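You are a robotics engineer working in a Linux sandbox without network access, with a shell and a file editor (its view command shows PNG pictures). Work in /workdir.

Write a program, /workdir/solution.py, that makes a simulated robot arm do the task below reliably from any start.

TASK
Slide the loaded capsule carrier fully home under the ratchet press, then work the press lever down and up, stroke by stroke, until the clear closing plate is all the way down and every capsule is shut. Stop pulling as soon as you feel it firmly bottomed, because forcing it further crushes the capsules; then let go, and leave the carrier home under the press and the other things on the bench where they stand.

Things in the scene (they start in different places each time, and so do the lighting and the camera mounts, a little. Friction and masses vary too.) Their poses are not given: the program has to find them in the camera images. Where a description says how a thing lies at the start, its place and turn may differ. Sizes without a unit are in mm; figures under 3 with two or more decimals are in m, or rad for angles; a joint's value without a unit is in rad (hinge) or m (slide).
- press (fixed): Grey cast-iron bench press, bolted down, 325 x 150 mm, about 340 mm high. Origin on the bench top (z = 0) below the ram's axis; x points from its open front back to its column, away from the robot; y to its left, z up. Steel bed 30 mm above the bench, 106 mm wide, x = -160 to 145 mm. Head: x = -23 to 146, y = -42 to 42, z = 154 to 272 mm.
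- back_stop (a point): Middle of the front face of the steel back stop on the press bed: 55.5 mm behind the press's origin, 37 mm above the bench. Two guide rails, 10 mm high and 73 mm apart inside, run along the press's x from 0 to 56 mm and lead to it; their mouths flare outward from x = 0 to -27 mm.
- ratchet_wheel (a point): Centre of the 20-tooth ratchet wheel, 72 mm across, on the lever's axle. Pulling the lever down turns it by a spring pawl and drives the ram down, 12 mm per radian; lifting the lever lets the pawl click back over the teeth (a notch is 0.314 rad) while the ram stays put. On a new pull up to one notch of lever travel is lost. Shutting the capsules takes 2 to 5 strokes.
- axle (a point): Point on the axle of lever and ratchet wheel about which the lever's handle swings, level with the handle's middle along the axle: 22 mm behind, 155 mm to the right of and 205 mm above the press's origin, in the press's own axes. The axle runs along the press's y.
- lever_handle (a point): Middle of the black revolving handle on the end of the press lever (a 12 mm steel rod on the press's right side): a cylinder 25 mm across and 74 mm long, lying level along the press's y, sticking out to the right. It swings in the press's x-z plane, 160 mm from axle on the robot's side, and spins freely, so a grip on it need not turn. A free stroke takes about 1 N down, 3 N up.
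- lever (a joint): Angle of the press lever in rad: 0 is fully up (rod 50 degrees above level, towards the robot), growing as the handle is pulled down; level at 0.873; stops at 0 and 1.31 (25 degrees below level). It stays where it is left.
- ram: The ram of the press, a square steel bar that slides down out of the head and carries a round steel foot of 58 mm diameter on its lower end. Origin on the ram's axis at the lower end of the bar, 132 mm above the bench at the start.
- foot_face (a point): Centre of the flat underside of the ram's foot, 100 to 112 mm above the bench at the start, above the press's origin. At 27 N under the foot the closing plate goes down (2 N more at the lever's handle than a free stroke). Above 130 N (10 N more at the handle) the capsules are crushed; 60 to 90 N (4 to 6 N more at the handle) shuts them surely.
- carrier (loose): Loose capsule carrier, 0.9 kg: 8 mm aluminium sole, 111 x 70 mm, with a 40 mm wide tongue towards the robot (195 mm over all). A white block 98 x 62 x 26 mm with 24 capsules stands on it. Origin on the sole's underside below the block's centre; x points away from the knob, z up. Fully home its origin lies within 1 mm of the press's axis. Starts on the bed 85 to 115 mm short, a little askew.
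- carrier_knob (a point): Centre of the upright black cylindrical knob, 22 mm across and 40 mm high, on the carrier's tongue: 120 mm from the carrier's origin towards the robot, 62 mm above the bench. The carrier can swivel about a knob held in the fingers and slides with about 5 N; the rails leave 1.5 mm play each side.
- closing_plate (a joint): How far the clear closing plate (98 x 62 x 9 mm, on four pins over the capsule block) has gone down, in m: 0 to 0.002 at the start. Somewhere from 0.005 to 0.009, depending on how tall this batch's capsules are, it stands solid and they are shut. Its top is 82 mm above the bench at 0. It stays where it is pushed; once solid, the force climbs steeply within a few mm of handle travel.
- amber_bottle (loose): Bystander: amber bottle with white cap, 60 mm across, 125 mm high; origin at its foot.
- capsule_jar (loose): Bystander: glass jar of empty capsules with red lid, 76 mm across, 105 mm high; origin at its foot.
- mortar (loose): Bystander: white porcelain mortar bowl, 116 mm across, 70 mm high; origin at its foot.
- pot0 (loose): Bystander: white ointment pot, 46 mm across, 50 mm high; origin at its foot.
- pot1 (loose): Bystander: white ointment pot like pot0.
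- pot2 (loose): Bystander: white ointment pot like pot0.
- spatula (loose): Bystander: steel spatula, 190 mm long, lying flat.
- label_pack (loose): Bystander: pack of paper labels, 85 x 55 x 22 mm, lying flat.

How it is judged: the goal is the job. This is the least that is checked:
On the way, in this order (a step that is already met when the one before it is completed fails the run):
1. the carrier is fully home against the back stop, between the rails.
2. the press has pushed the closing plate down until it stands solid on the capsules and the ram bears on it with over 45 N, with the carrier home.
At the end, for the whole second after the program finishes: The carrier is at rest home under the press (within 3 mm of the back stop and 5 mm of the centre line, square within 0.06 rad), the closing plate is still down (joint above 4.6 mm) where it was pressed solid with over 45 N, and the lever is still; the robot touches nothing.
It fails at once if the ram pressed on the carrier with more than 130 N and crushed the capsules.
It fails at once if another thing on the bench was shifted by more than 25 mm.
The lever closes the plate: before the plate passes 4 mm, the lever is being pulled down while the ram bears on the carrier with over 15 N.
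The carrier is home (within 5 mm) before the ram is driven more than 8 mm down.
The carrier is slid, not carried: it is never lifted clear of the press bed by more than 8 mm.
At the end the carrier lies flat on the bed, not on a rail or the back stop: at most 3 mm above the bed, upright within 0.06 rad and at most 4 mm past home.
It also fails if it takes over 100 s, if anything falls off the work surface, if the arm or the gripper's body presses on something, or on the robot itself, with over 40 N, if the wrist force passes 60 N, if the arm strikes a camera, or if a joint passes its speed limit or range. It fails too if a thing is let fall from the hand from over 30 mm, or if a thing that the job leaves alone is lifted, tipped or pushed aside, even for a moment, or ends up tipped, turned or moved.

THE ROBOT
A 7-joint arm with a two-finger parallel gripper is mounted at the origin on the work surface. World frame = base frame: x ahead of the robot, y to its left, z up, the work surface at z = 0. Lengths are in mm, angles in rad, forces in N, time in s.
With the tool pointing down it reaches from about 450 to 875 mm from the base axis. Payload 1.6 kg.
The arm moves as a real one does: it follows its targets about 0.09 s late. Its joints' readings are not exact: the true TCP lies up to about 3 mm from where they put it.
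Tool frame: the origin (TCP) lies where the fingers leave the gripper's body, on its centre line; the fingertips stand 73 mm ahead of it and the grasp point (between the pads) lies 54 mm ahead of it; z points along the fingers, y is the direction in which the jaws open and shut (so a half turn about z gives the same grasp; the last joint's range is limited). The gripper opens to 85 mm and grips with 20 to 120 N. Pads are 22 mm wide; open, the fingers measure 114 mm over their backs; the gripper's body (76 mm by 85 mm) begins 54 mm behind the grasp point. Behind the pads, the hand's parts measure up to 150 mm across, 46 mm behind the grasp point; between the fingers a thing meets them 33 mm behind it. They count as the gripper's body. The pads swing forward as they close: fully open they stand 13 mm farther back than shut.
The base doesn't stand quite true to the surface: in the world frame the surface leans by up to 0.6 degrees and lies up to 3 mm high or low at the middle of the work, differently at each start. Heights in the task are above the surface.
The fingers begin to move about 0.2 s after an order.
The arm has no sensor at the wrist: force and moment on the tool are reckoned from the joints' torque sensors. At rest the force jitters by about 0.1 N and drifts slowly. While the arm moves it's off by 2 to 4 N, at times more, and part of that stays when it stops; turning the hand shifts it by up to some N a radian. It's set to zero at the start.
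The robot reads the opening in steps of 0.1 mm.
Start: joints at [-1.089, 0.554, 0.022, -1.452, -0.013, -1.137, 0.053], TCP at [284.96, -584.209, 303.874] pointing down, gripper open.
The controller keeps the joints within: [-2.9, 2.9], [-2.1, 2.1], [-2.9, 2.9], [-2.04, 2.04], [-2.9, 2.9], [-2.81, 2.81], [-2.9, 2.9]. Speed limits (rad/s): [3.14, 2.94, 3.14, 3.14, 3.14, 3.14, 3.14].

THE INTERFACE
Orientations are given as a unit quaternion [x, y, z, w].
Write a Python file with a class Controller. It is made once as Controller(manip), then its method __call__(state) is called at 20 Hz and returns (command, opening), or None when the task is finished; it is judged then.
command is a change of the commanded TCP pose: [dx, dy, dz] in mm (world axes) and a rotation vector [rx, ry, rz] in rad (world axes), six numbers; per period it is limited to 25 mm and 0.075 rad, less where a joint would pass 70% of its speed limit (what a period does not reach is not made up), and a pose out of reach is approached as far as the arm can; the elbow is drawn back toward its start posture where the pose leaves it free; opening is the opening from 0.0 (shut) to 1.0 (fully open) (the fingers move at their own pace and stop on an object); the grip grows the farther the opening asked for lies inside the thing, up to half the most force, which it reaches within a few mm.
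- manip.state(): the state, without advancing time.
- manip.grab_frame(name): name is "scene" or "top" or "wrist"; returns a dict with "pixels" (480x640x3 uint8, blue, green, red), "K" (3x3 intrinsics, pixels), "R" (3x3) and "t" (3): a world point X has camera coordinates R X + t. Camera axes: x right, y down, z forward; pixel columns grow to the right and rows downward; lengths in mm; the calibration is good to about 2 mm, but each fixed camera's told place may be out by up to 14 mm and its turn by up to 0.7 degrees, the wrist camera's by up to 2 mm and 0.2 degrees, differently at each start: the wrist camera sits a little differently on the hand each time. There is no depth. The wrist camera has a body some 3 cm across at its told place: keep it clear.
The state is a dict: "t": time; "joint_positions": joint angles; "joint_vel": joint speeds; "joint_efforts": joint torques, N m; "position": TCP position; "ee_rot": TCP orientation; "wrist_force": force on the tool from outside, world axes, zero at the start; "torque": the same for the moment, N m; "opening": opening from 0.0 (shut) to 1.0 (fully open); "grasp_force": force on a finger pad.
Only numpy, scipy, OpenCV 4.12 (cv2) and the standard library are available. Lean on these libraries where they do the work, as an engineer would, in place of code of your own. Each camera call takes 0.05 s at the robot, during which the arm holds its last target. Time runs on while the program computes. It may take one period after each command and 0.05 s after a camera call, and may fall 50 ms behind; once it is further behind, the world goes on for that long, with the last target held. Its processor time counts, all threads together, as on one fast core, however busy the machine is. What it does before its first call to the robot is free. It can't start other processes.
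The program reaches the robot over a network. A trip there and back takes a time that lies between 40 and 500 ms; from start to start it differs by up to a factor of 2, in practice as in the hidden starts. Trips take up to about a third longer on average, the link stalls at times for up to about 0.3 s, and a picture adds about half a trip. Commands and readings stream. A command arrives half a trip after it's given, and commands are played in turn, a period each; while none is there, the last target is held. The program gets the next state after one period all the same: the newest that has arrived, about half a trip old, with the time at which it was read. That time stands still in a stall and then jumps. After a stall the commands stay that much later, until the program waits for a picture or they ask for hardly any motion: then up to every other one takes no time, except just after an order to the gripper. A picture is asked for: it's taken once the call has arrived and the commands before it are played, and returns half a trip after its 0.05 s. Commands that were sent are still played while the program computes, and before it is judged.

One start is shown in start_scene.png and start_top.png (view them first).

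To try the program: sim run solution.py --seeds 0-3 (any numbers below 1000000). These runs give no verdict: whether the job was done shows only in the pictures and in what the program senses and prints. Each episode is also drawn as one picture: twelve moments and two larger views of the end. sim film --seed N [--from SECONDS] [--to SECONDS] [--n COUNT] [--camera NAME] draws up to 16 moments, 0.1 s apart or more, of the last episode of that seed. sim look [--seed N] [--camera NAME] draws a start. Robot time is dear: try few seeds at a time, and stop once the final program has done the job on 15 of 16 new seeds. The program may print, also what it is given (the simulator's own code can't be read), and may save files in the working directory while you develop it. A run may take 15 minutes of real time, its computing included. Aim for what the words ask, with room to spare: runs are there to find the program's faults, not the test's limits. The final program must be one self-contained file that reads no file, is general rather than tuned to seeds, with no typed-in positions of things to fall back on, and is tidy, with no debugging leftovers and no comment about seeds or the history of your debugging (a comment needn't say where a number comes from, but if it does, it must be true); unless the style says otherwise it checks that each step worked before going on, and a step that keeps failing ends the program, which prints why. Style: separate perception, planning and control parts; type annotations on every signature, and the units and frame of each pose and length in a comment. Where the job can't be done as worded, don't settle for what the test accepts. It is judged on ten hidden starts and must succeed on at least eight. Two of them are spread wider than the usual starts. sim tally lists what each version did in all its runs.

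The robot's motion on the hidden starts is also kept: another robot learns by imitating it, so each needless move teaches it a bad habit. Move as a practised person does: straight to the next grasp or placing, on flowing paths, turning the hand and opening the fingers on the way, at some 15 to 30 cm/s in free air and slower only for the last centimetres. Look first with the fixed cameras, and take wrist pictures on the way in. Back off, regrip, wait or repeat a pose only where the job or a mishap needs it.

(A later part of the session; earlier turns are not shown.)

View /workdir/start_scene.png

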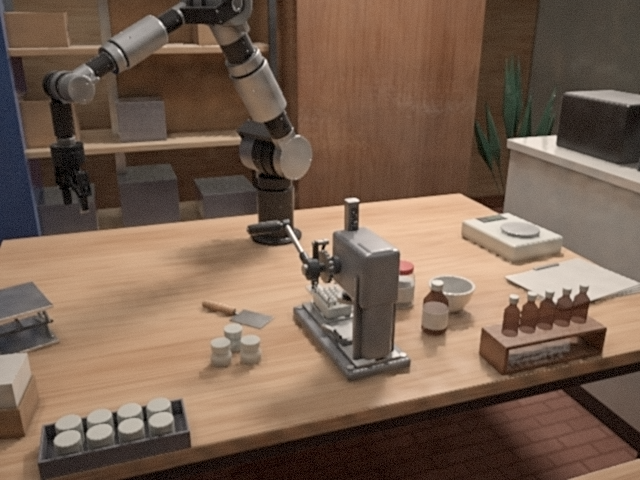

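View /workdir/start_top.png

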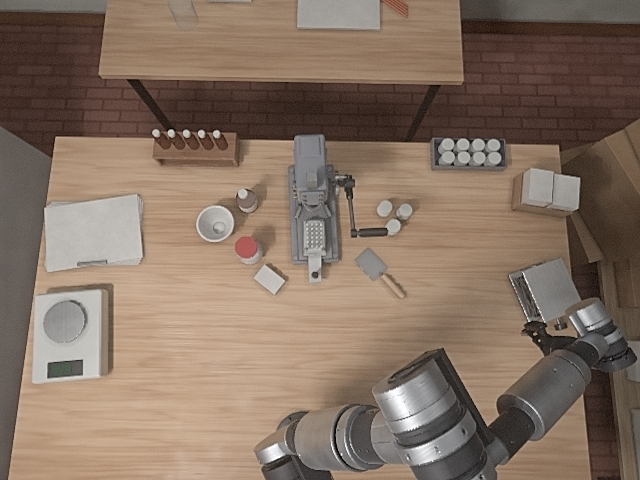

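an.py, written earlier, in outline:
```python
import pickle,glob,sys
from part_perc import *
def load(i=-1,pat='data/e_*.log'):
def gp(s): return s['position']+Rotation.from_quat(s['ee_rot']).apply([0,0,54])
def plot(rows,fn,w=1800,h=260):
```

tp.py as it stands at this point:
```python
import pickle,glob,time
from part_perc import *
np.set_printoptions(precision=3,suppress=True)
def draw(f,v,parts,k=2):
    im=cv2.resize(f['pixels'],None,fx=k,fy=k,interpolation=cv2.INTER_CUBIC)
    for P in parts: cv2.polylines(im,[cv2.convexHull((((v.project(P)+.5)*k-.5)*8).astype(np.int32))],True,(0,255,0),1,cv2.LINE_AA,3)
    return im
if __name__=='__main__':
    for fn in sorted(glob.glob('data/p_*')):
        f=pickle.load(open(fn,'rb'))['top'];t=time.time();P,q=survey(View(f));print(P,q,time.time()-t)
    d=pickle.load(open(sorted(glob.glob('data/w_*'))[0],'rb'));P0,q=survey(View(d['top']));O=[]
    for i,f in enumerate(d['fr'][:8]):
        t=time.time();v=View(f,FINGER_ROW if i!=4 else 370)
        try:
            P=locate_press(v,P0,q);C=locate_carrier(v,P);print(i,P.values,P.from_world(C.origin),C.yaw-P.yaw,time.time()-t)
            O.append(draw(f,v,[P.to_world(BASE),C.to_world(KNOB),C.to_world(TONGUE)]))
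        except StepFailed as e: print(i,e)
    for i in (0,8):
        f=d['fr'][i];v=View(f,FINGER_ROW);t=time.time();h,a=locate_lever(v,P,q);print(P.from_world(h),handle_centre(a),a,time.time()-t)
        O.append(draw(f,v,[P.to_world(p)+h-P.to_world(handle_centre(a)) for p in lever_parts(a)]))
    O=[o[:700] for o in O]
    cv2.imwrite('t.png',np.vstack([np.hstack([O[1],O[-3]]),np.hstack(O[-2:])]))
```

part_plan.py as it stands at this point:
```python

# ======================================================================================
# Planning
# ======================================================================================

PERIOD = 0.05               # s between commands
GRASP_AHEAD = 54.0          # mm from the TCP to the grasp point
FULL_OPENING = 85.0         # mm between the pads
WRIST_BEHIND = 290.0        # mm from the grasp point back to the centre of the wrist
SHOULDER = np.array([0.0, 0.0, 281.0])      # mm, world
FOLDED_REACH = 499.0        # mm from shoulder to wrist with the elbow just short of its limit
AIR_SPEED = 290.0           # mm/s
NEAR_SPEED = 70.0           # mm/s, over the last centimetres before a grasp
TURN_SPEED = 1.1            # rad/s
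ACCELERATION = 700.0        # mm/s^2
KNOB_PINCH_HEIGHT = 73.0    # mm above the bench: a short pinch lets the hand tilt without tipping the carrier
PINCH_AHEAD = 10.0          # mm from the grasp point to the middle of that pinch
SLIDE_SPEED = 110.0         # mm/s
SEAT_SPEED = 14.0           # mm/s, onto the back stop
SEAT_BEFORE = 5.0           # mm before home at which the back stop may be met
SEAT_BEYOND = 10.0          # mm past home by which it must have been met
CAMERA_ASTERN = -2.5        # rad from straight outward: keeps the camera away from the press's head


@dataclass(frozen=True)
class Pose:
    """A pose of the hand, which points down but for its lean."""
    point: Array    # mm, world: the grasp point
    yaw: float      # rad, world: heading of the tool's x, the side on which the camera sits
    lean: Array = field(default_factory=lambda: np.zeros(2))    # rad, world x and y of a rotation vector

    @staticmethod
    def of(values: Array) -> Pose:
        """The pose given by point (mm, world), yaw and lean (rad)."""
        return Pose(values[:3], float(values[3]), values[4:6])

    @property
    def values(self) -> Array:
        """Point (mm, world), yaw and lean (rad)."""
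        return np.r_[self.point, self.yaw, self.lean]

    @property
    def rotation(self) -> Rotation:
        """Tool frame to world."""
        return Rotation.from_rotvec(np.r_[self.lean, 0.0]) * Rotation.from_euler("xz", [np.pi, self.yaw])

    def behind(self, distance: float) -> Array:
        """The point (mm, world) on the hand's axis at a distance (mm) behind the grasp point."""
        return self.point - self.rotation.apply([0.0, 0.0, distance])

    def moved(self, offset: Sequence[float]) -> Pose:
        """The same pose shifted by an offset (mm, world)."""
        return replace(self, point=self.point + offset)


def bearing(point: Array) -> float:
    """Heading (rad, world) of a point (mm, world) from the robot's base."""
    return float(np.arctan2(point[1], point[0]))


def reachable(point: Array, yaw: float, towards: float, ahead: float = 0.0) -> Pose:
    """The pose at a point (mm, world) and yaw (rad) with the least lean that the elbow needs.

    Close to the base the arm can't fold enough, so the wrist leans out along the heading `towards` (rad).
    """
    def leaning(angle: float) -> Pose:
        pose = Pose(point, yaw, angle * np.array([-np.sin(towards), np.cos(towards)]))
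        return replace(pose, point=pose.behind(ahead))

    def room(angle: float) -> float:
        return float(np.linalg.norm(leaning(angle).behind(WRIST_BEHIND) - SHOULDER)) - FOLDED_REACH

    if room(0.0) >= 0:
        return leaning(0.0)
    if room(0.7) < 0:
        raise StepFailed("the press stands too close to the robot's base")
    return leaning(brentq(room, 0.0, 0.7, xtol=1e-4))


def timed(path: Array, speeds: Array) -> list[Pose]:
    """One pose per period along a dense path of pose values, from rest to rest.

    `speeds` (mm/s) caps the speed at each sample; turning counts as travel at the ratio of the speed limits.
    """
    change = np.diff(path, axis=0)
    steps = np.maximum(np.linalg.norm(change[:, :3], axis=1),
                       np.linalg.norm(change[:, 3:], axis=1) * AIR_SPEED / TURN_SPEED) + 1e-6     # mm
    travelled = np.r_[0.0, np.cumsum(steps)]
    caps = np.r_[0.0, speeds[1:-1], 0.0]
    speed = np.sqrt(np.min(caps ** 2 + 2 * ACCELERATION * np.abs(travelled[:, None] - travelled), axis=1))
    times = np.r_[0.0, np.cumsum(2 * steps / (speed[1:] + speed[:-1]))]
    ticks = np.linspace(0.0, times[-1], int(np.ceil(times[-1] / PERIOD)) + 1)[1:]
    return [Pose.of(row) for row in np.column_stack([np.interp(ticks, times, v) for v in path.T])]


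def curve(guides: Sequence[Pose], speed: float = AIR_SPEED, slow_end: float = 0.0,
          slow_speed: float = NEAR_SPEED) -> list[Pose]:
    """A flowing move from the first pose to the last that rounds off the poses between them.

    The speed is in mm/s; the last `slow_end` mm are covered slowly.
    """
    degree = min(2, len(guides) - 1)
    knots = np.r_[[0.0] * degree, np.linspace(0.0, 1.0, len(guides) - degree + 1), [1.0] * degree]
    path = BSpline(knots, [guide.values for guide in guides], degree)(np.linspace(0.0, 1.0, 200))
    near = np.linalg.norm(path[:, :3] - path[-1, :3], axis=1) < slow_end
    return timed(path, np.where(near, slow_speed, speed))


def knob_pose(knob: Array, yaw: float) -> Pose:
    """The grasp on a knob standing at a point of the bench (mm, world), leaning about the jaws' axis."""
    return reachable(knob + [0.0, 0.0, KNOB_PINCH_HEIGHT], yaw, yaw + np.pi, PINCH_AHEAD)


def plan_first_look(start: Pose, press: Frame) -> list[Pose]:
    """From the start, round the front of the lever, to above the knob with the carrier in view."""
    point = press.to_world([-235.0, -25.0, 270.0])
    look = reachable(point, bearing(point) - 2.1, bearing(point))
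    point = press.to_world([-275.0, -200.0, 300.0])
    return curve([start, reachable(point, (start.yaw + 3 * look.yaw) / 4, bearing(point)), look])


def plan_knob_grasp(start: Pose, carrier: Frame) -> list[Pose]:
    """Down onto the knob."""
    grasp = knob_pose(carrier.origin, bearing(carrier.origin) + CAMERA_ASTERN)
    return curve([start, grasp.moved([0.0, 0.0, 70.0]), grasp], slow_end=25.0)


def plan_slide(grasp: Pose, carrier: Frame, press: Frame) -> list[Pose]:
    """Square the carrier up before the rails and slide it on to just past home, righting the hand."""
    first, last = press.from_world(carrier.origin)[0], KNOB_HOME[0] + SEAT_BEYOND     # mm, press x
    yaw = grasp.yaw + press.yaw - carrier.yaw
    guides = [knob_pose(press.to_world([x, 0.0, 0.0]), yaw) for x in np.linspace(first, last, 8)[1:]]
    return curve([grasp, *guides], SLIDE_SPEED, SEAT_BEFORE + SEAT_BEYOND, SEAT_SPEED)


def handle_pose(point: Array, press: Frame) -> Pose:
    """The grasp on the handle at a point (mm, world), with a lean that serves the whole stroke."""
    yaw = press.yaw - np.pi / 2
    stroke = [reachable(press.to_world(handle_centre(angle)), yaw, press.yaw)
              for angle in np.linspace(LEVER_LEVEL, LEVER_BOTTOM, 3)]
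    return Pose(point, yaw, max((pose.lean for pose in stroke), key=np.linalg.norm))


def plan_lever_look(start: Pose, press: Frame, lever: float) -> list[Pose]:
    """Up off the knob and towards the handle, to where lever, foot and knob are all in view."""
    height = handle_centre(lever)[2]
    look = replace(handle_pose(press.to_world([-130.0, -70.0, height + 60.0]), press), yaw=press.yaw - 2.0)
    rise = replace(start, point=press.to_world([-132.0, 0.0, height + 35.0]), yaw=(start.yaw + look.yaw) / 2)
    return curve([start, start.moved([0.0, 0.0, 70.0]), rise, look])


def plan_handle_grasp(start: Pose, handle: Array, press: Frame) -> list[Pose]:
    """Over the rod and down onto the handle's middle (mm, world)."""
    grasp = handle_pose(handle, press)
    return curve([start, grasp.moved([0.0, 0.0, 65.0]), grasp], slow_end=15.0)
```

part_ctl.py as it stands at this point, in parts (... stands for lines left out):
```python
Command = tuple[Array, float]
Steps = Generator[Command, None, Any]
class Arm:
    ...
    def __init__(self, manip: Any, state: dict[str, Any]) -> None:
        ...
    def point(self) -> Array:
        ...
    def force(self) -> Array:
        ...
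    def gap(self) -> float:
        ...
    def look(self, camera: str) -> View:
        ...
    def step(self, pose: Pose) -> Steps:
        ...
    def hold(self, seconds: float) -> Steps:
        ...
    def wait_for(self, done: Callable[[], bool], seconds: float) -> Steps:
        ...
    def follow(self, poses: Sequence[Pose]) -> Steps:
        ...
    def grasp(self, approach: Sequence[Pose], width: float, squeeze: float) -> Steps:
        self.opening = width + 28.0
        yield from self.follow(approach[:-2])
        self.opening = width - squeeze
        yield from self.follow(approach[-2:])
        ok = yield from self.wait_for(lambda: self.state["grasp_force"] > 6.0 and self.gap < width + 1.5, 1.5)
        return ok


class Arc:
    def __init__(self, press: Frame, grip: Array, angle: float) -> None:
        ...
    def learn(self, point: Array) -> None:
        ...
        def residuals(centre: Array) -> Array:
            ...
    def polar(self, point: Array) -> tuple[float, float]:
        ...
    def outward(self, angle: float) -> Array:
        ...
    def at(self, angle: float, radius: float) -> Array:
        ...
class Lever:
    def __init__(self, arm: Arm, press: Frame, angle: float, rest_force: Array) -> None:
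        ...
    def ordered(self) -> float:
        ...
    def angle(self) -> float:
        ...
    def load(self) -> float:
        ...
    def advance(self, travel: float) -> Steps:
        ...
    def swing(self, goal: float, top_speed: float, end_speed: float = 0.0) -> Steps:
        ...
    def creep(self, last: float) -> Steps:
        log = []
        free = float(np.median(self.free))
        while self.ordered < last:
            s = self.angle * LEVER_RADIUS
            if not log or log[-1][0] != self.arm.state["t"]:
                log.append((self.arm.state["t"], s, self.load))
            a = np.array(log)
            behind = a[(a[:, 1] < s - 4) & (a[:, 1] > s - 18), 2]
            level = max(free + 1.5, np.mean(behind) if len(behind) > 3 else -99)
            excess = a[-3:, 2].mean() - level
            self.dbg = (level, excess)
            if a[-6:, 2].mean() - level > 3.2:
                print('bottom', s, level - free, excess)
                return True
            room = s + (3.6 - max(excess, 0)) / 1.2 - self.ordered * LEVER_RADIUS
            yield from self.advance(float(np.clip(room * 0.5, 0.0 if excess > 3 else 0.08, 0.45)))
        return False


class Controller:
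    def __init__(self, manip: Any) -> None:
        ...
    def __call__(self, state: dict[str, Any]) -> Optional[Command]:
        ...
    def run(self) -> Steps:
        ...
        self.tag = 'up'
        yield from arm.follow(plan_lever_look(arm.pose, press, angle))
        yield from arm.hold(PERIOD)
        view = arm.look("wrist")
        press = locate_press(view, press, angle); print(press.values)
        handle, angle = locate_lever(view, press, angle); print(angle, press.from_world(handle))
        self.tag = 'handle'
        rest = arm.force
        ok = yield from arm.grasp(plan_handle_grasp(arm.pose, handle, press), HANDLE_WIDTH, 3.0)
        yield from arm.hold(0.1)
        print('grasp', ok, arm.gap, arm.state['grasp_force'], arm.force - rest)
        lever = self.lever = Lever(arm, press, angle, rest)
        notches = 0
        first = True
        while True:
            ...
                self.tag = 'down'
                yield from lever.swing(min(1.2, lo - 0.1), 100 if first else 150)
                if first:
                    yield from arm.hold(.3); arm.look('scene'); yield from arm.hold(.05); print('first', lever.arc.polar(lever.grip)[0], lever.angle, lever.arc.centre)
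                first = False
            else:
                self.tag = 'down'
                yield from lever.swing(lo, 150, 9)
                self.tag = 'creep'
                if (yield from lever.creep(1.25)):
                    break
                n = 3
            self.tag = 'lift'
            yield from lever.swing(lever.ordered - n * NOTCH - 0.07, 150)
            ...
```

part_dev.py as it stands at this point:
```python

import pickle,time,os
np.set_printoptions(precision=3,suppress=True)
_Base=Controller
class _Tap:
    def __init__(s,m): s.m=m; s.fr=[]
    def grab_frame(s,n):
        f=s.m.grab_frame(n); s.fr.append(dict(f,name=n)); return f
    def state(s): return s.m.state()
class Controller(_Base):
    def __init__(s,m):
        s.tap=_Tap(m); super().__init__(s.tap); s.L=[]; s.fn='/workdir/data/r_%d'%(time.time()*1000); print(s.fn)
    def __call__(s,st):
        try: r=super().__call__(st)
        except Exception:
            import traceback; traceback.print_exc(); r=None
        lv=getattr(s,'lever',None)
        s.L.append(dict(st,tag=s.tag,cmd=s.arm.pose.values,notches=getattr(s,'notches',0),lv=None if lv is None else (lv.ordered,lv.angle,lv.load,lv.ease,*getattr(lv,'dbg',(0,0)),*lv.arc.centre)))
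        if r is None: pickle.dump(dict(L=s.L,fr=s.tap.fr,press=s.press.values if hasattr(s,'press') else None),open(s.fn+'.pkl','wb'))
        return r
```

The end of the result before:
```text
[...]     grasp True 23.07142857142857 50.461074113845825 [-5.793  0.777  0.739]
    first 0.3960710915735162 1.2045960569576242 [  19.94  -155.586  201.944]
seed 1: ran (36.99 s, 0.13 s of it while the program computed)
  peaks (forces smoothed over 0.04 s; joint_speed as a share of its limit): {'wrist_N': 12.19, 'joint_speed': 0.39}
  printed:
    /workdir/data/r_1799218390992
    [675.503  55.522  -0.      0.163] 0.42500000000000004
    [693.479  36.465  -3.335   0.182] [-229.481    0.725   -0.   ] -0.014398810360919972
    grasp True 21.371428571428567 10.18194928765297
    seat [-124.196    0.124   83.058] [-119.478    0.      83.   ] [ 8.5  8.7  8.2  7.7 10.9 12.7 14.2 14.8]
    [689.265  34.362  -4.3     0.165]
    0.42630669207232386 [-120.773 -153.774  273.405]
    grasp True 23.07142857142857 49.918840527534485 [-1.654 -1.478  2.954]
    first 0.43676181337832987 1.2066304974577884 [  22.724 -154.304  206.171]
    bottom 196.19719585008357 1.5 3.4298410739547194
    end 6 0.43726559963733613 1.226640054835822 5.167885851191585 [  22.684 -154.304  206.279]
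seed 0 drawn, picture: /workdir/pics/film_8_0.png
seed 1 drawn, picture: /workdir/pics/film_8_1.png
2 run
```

```bash
cd /workdir; sim film --seed 0 --from 14 --to 38.9 --n 16 --camera wrist; cp $(ls -t pics/part*.png | head -1) u.png
cat > a3.py <<'E'
from an import *
from tp import draw
def lo(fn):
    D=pickle.load(open(fn,'rb'));return D
def pl(D,fn='s.png'):
    L=[s for s in D['L'] if s['lv'] is not None];P=Frame.of(D['press'])
    t=np.array([s['t'] for s in L]);V=np.array([s['lv'] for s in L]);F=np.array([s['wrist_force'] for s in L])@P.axes
    fr=np.array([f@lever_outward(a) for f,a in zip(F,V[:,1])]);c=np.array([s['tag'] in('creep','end') for s in L])
    plot([('q',[(t,V[:,0]),(t,V[:,1])]),(('load',-6,10),[(t,V[:,2]),(t,V[:,4])]),('fr fy ease',[(t,fr),(t,F[:,1]),(t,V[:,3])]),(('lead',-2,6),[(t,(V[:,0]-V[:,1])*160)]),('c',[(t,V[:,6]-22),(t,V[:,8]-205)])],fn,h=280)
if __name__=='__main__':
    D=lo(sorted(glob.glob('data/r_*.pkl'))[-1]);pl(D)
    W=[f for f in D['fr'] if f['name']=='wrist'];P=Frame.of(D['press']);O=[]
    for f in W:
        v=View(f,FINGERS);O.append(draw(f,v,[P.to_world(BASE)]))
    cv2.imwrite('t.png',np.clip(np.hstack([o[:,:1000] for o in O])*1.3,0,255).astype(np.uint8))
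E
python3 a3.py
```

View /workdir/u.png

View /workdir/s.png

View /workdir/t.png

```text
picture: /workdir/pics/part_1_0.png
```

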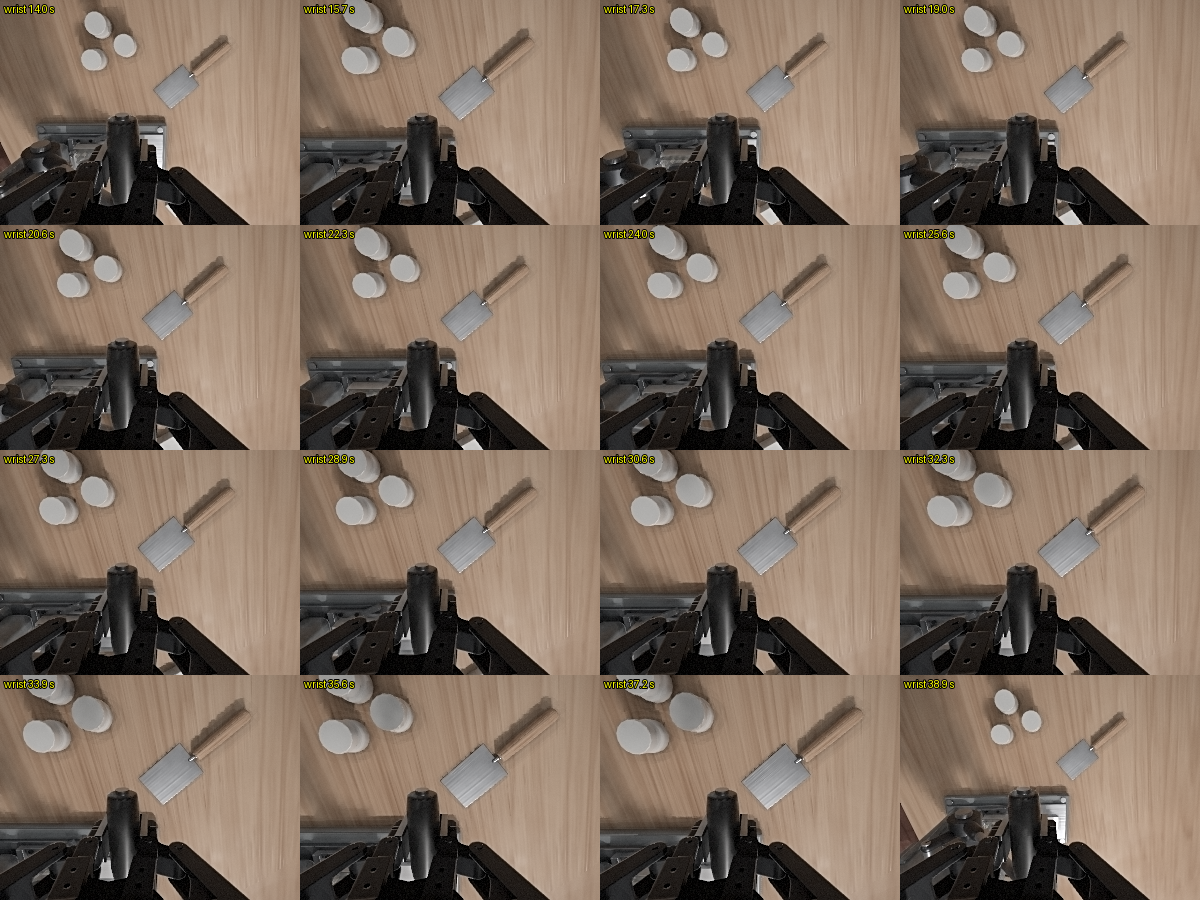

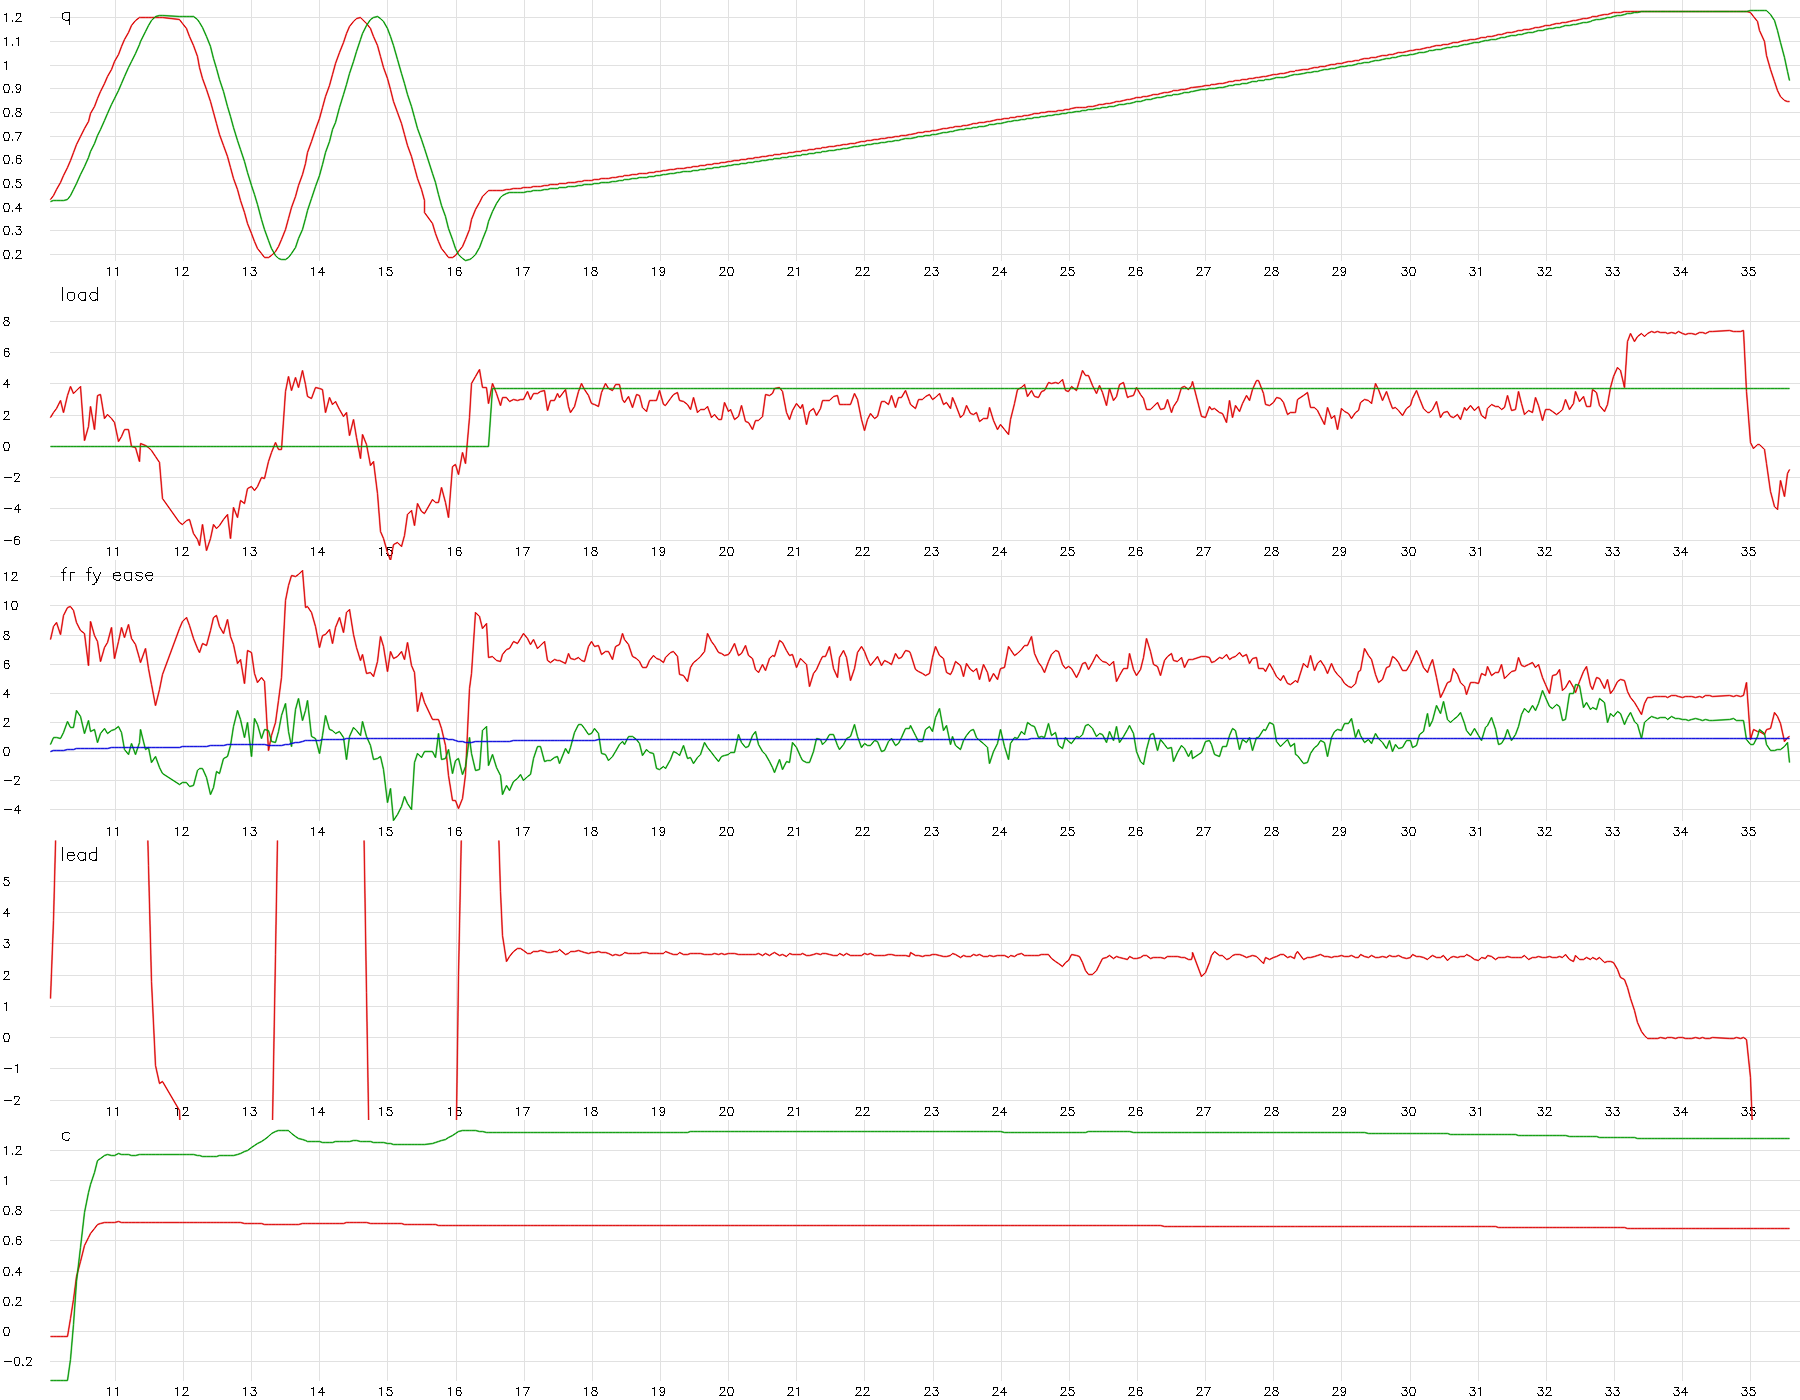

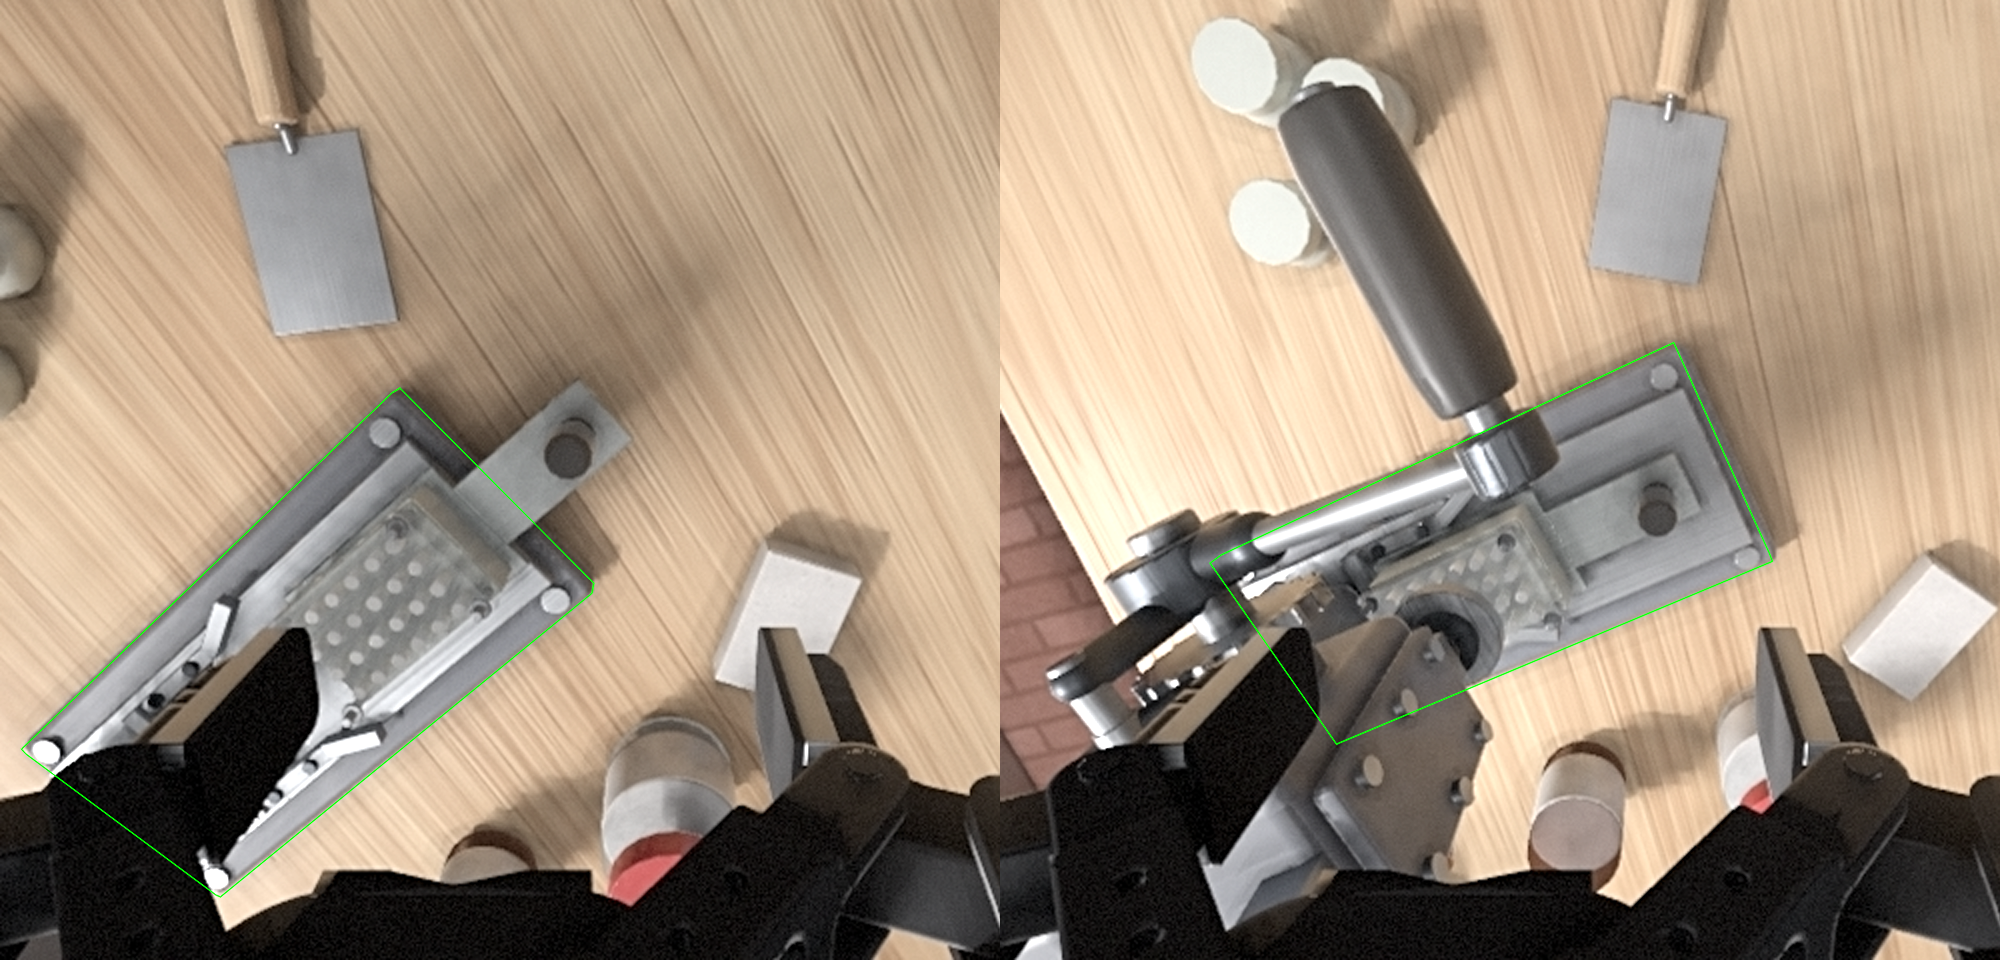

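```bash
cd /workdir; cat > a4.py <<'E'
from a3 import *
def ramshift(D,i=0,j=1):
    S=[f for f in D['fr'] if f['name']=='scene'];P=Frame.of(D['press']);v=View(S[0])
    Ps=Frame.of(fit_outlines(v,[outline_of(BASE,v.warmth,HEAD,COLUMN,RATCHET),outline_of(HEAD,v.warmth,BASE,COLUMN,RATCHET)],P.values,(5,20,20,.001),(16,8,4),'p')) if 0 else P
    c=v.project(Ps.to_world(np.array([[0,0,330.],[0,0,329]])));k=np.linalg.norm(c[1]-c[0]);x,y=c[0].astype(int)
    return [f['pixels'][y-30:y+45,x-25:x+25] for f in S],k
if __name__=='__main__':
    D=lo(sorted(glob.glob('data/r_*.pkl'))[-1]);C,k=ramshift(D);print(k)
    cv2.imwrite('s.png',cv2.resize(np.hstack(C),None,fx=10,fy=10,interpolation=cv2.INTER_CUBIC))
    d=pickle.load(open(sorted(glob.glob('data/w_*'))[0],'rb'));O=[]
    fs=[(d['fr'][i],Frame(np.array([691,38,2.5]),-.193)) for i in (1,4,5,7)]+[([f for f in D['fr'] if f['name']=='wrist'][1],Frame.of([689.265,34.362,-4.3,.165]))]
    E=pickle.load(open(sorted(glob.glob('data/e_*.pkl'))[-1],'rb'));fs.append((E['fr']['A'],Frame.of(E['x']['press'])))
    for f,P in fs:
        v=View(f);x,y=v.project(P.to_world(np.array([[-10,0,112.]])))[0].astype(int)
        im=cv2.copyMakeBorder(f['pixels'],60,60,60,60,0)[y:y+120,x:x+120];O.append(cv2.resize(np.clip(im*1.6,0,255).astype(np.uint8),None,fx=5,fy=5,interpolation=cv2.INTER_CUBIC))
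    cv2.imwrite('t.png',np.vstack([np.hstack(O[:3]),np.hstack(O[3:])]))
E
python3 a4.py
```

View /workdir/s.png

View /workdir/t.png

```text
0.4513736824700627
```

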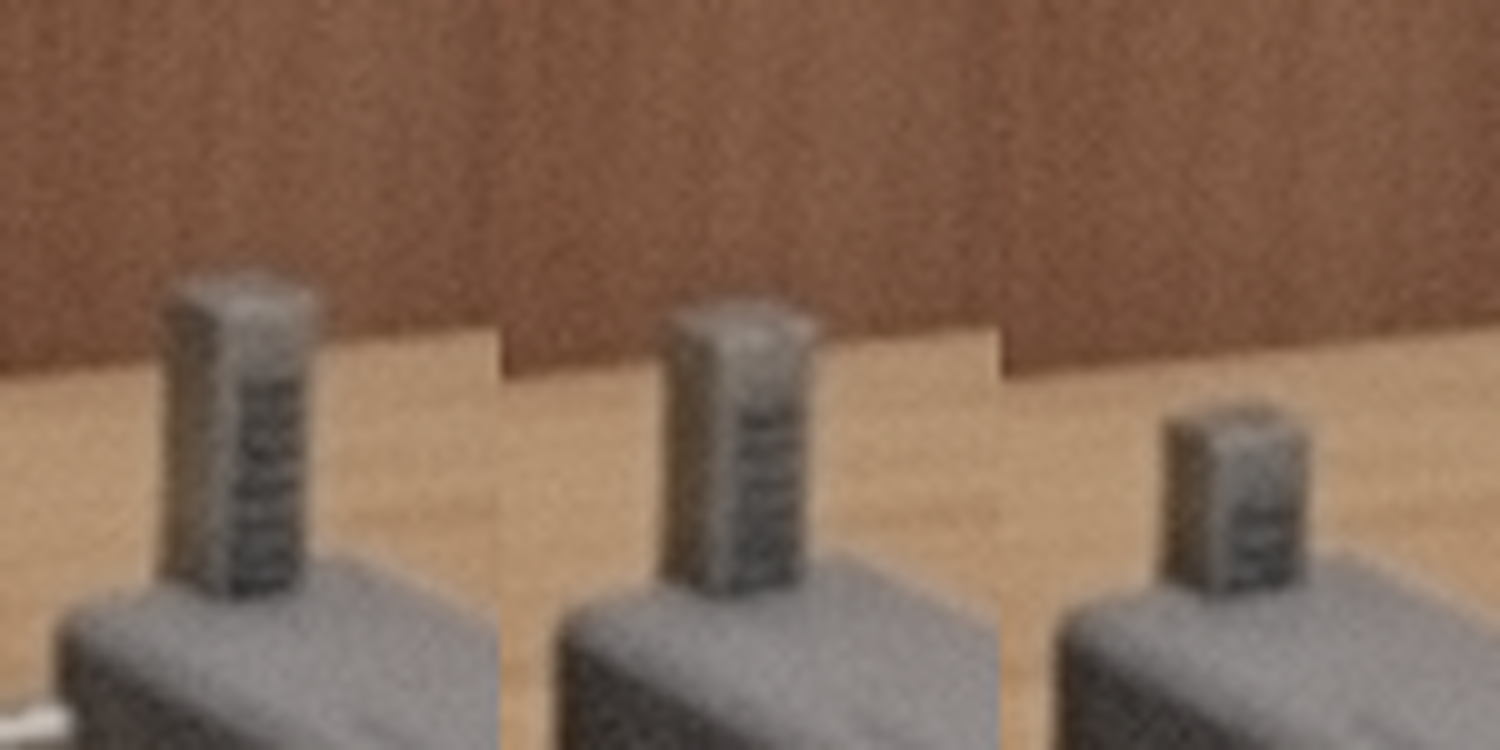

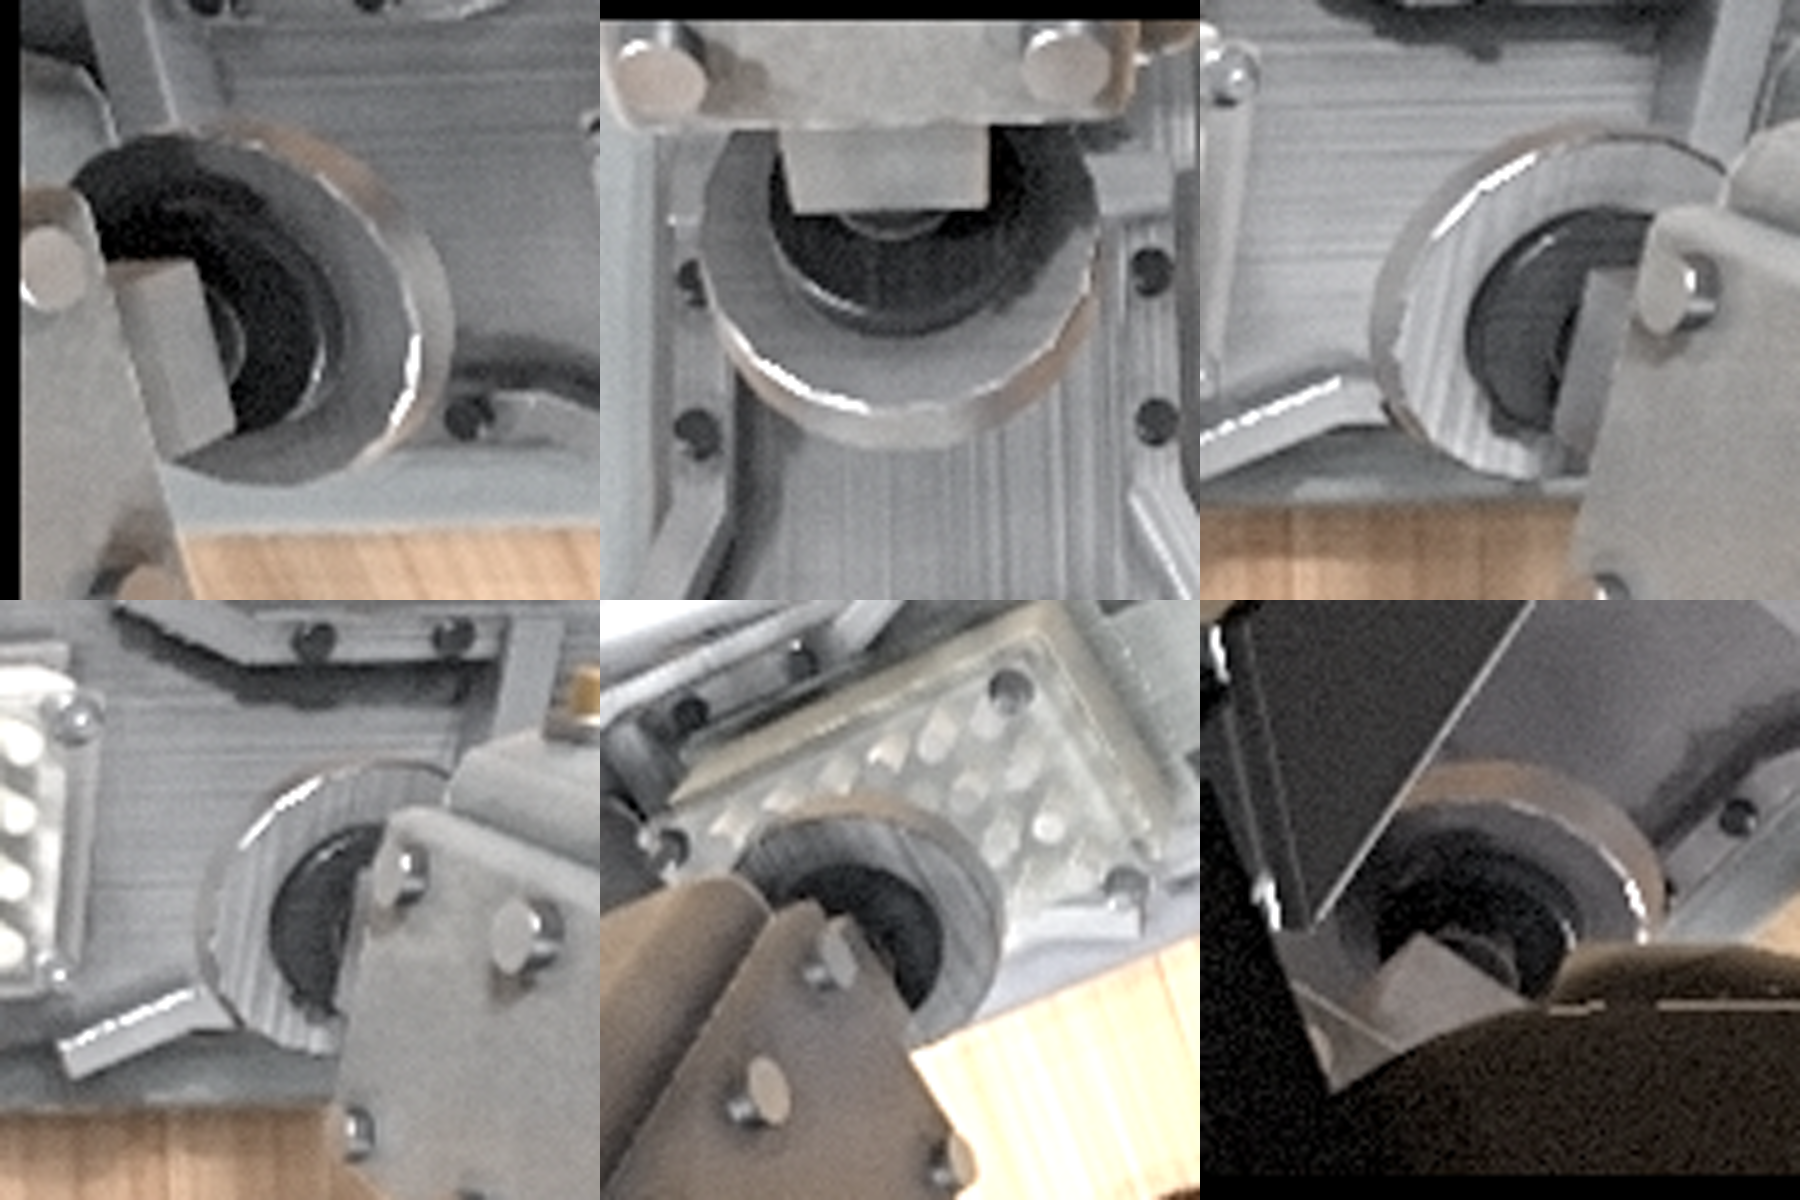

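```bash
cd /workdir; python3 - <<'E'
p=open('part_plan.py').read()
p=p.replace("height = handle_centre(lever)[2]\n","height = max(handle_centre(lever)[2], 265.0)    # mm\n").replace("[-130.0, -70.0, height + 60.0]), press), yaw=press.yaw - 2.0)","[-150.0, -65.0, height + 60.0]), press), yaw=press.yaw - 2.15)").replace("[-132.0, 0.0, height + 35.0]","[-145.0, 0.0, height + 35.0]")
open('part_plan.py','w').write(p)
p=open('part_ctl.py').read()
p=p.replace("                yield from lever.swing(lo, 150, 9)","                if lo > lever.ordered: yield from lever.swing(lo, 150, 9)")
p=p.replace("level = max(free + 1.5, np.mean(behind) if len(behind) > 3 else -99)","level = np.mean(behind) if len(behind) > 3 else np.mean(a[:, 2]) + 1\n            k = getattr(self, 'k', 0) + 1; self.k = k\n            if k % 70 == 0: yield from self.arm.hold(1.2)")
p=p.replace("> 3.2:","> 3.6:").replace("excess > 3 else","excess > 4 else").replace("room = s + (3.6","room = s + (4.2").replace("0.08, 0.45","0.12, 0.55")
p=p.replace("        rest = arm.force\n","").replace("        ok = yield from arm.grasp(plan_handle_grasp(arm.pose, handle, press), HANDLE_WIDTH, 3.0)","        ok = yield from arm.grasp(plan_handle_grasp(arm.pose, handle, press), HANDLE_WIDTH, 3.0); rest = arm.rest")
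p=p.replace("        self.opening = width - squeeze\n        yield from self.follow(approach[-2:])","        self.opening = width - squeeze\n        yield from self.follow(approach[-2:])\n        fs = []\n        for _ in range(4):\n            fs.append(self.force); yield from self.step(self.pose)\n        self.rest = np.mean(fs, axis=0)")
open('part_ctl.py','w').write(p)
p=open('part_dev.py').read()
p=p.replace("if r is None: pickle.dump","if r is None or np.linalg.norm(st['wrist_force'])>35: pickle.dump")
open('part_dev.py','w').write(p)
E
cat part_perc.py part_plan.py part_ctl.py part_dev.py > exp.py; sim run exp.py --seeds 2,4,5,15
```

```text
seed 2: ran (34.78 s, 0.19 s of it while the program computed)
  peaks (forces smoothed over 0.04 s; joint_speed as a share of its limit): {'wrist_N': 25.71, 'joint_speed': 0.42}
  printed:
    /workdir/data/r_1799218685864
    [688.105   5.42   -0.     -0.172] 0.65
    [678.29    1.149   0.549  -0.163] [-219.232   10.82    -0.   ] -0.057647069934127965
    grasp True 21.371428571428567 7.381576672196388
    seat [-122.143   -0.346   83.161] [-114.627    0.      83.   ] [ 4.4  4.   4.5  4.5  6.4  8.6 10.8 13.5]
    [677.236   0.148   0.579  -0.166]
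    0.6519746997993454 [-134.458 -153.82   240.233]
    grasp True 23.07142857142857 49.605390429496765 [-2.986  0.437  0.071]
    first 0.6288575526302038 1.2033676292928734 [  19.996 -154.646  201.865]
    bottom 117.32286466311561 1.8911387171851808 3.8417802741618545
    end 7 0.6300237542311852 0.7381565237347656 5.832928539940507 [  19.876 -154.646  202.087]
seed 4: ran (69.84 s, 0.18 s of it while the program computed)
  peaks (forces smoothed over 0.04 s; joint_speed as a share of its limit): {'wrist_N': 23.05, 'joint_speed': 0.4}
  printed:
    /workdir/data/r_1799218688045
    [676.539 -23.214  -0.     -0.176] 0.45
    [693.169 -27.142   0.932  -0.168] [-219.282    4.482   -0.   ] -0.03037284132863924
    grasp True 21.371428571428567 9.87964779138565
    seat [-123.064   -0.233   82.959] [-114.572    0.      83.   ] [-1.2 -0.   0.1  1.7  2.9  5.2  7.5  9.2]
    [691.182 -27.835   0.764  -0.17 ]
    0.49038432902661966 [-126.18  -152.26   264.628]
    grasp True 23.07142857142857 50.648691058158875 [-3.128  1.746  0.372]
    first 0.4799983158167659 1.2043225511644264 [  20.845 -153.152  203.721]
    bottom 135.01471127997272 2.1864583624324525 4.503387384797002
    end 9 0.48042852173541517 0.8463571336934775 6.353500067570751 [  20.724 -153.152  203.845]
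seed 5: ran (53.46 s, 0.17 s of it while the program computed)
  peaks (forces smoothed over 0.04 s; joint_speed as a share of its limit): {'wrist_N': 16.16, 'joint_speed': 0.43}
  printed:
    /workdir/data/r_1799218687749
    [636.15   95.927  -0.001  -0.112] 0.25
    [648.596  95.888  -1.564  -0.088] [-237.617    6.134   -0.   ] -0.05454876964415997
    grasp True 21.371428571428567 10.11290654540062
    seat [-124.795    0.171   83.188] [-119.926    0.      83.   ] [-3.3 -3.7 -1.4 -2.9 -2.4  1.7  2.6  3.5]
    [643.896  95.736  -2.521  -0.089]
    0.32228909401219186 [-113.405 -155.461  288.056]
    grasp True 23.07142857142857 50.38054883480072 [-2.157  1.718  3.454]
    first 0.3168018273984772 1.2093146142568925 [  22.39  -155.371  204.078]
    bottom 52.54161238932893 -0.8030432158582359 4.620507831350524
    end 9 0.3168991736778425 0.33028894689163957 4.089466586236286 [  22.346 -155.371  204.124]
seed 15: ran (43.68 s, 0.12 s of it while the program computed)
  peaks (forces smoothed over 0.04 s; joint_speed as a share of its limit): {'wrist_N': 24.93, 'joint_speed': 0.43}
  printed:
    /workdir/data/r_1799218687787
    [661.691 158.58   -0.001  -0.189] 0.275
    [672.599 150.927  -0.855  -0.182] [-221.619   -1.504   -0.   ] -0.01815231148409116
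    grasp True 21.25 9.132328480482101
    seat [-125.897   -0.635   82.972] [-117.957   -0.      83.   ] [ 0.2 -0.4  0.8  0.7  1.4  0.2  8.2  8.3]
    [669.043 147.963  -1.142  -0.186]
    0.34512501843080534 [-116.033 -155.907  285.392]
    grasp True 23.07142857142857 51.349530816078186 [-6.429 -0.05   3.112]
    first 0.31360718388976083 1.2028742956734688 [  18.408 -155.898  200.329]
    bottom 108.75431843862465 2.2110293105330467 4.136041776858559
    end 6 0.31404092695800534 0.6828109591590013 6.111711350430712 [  18.336 -155.898  200.456]
seed 2 drawn, picture: /workdir/pics/film_12_2.png
seed 4 drawn, picture: /workdir/pics/film_12_4.png
seed 5 drawn, picture: /workdir/pics/film_12_5.png
seed 15 drawn, picture: /workdir/pics/film_12_15.png
4 run
```

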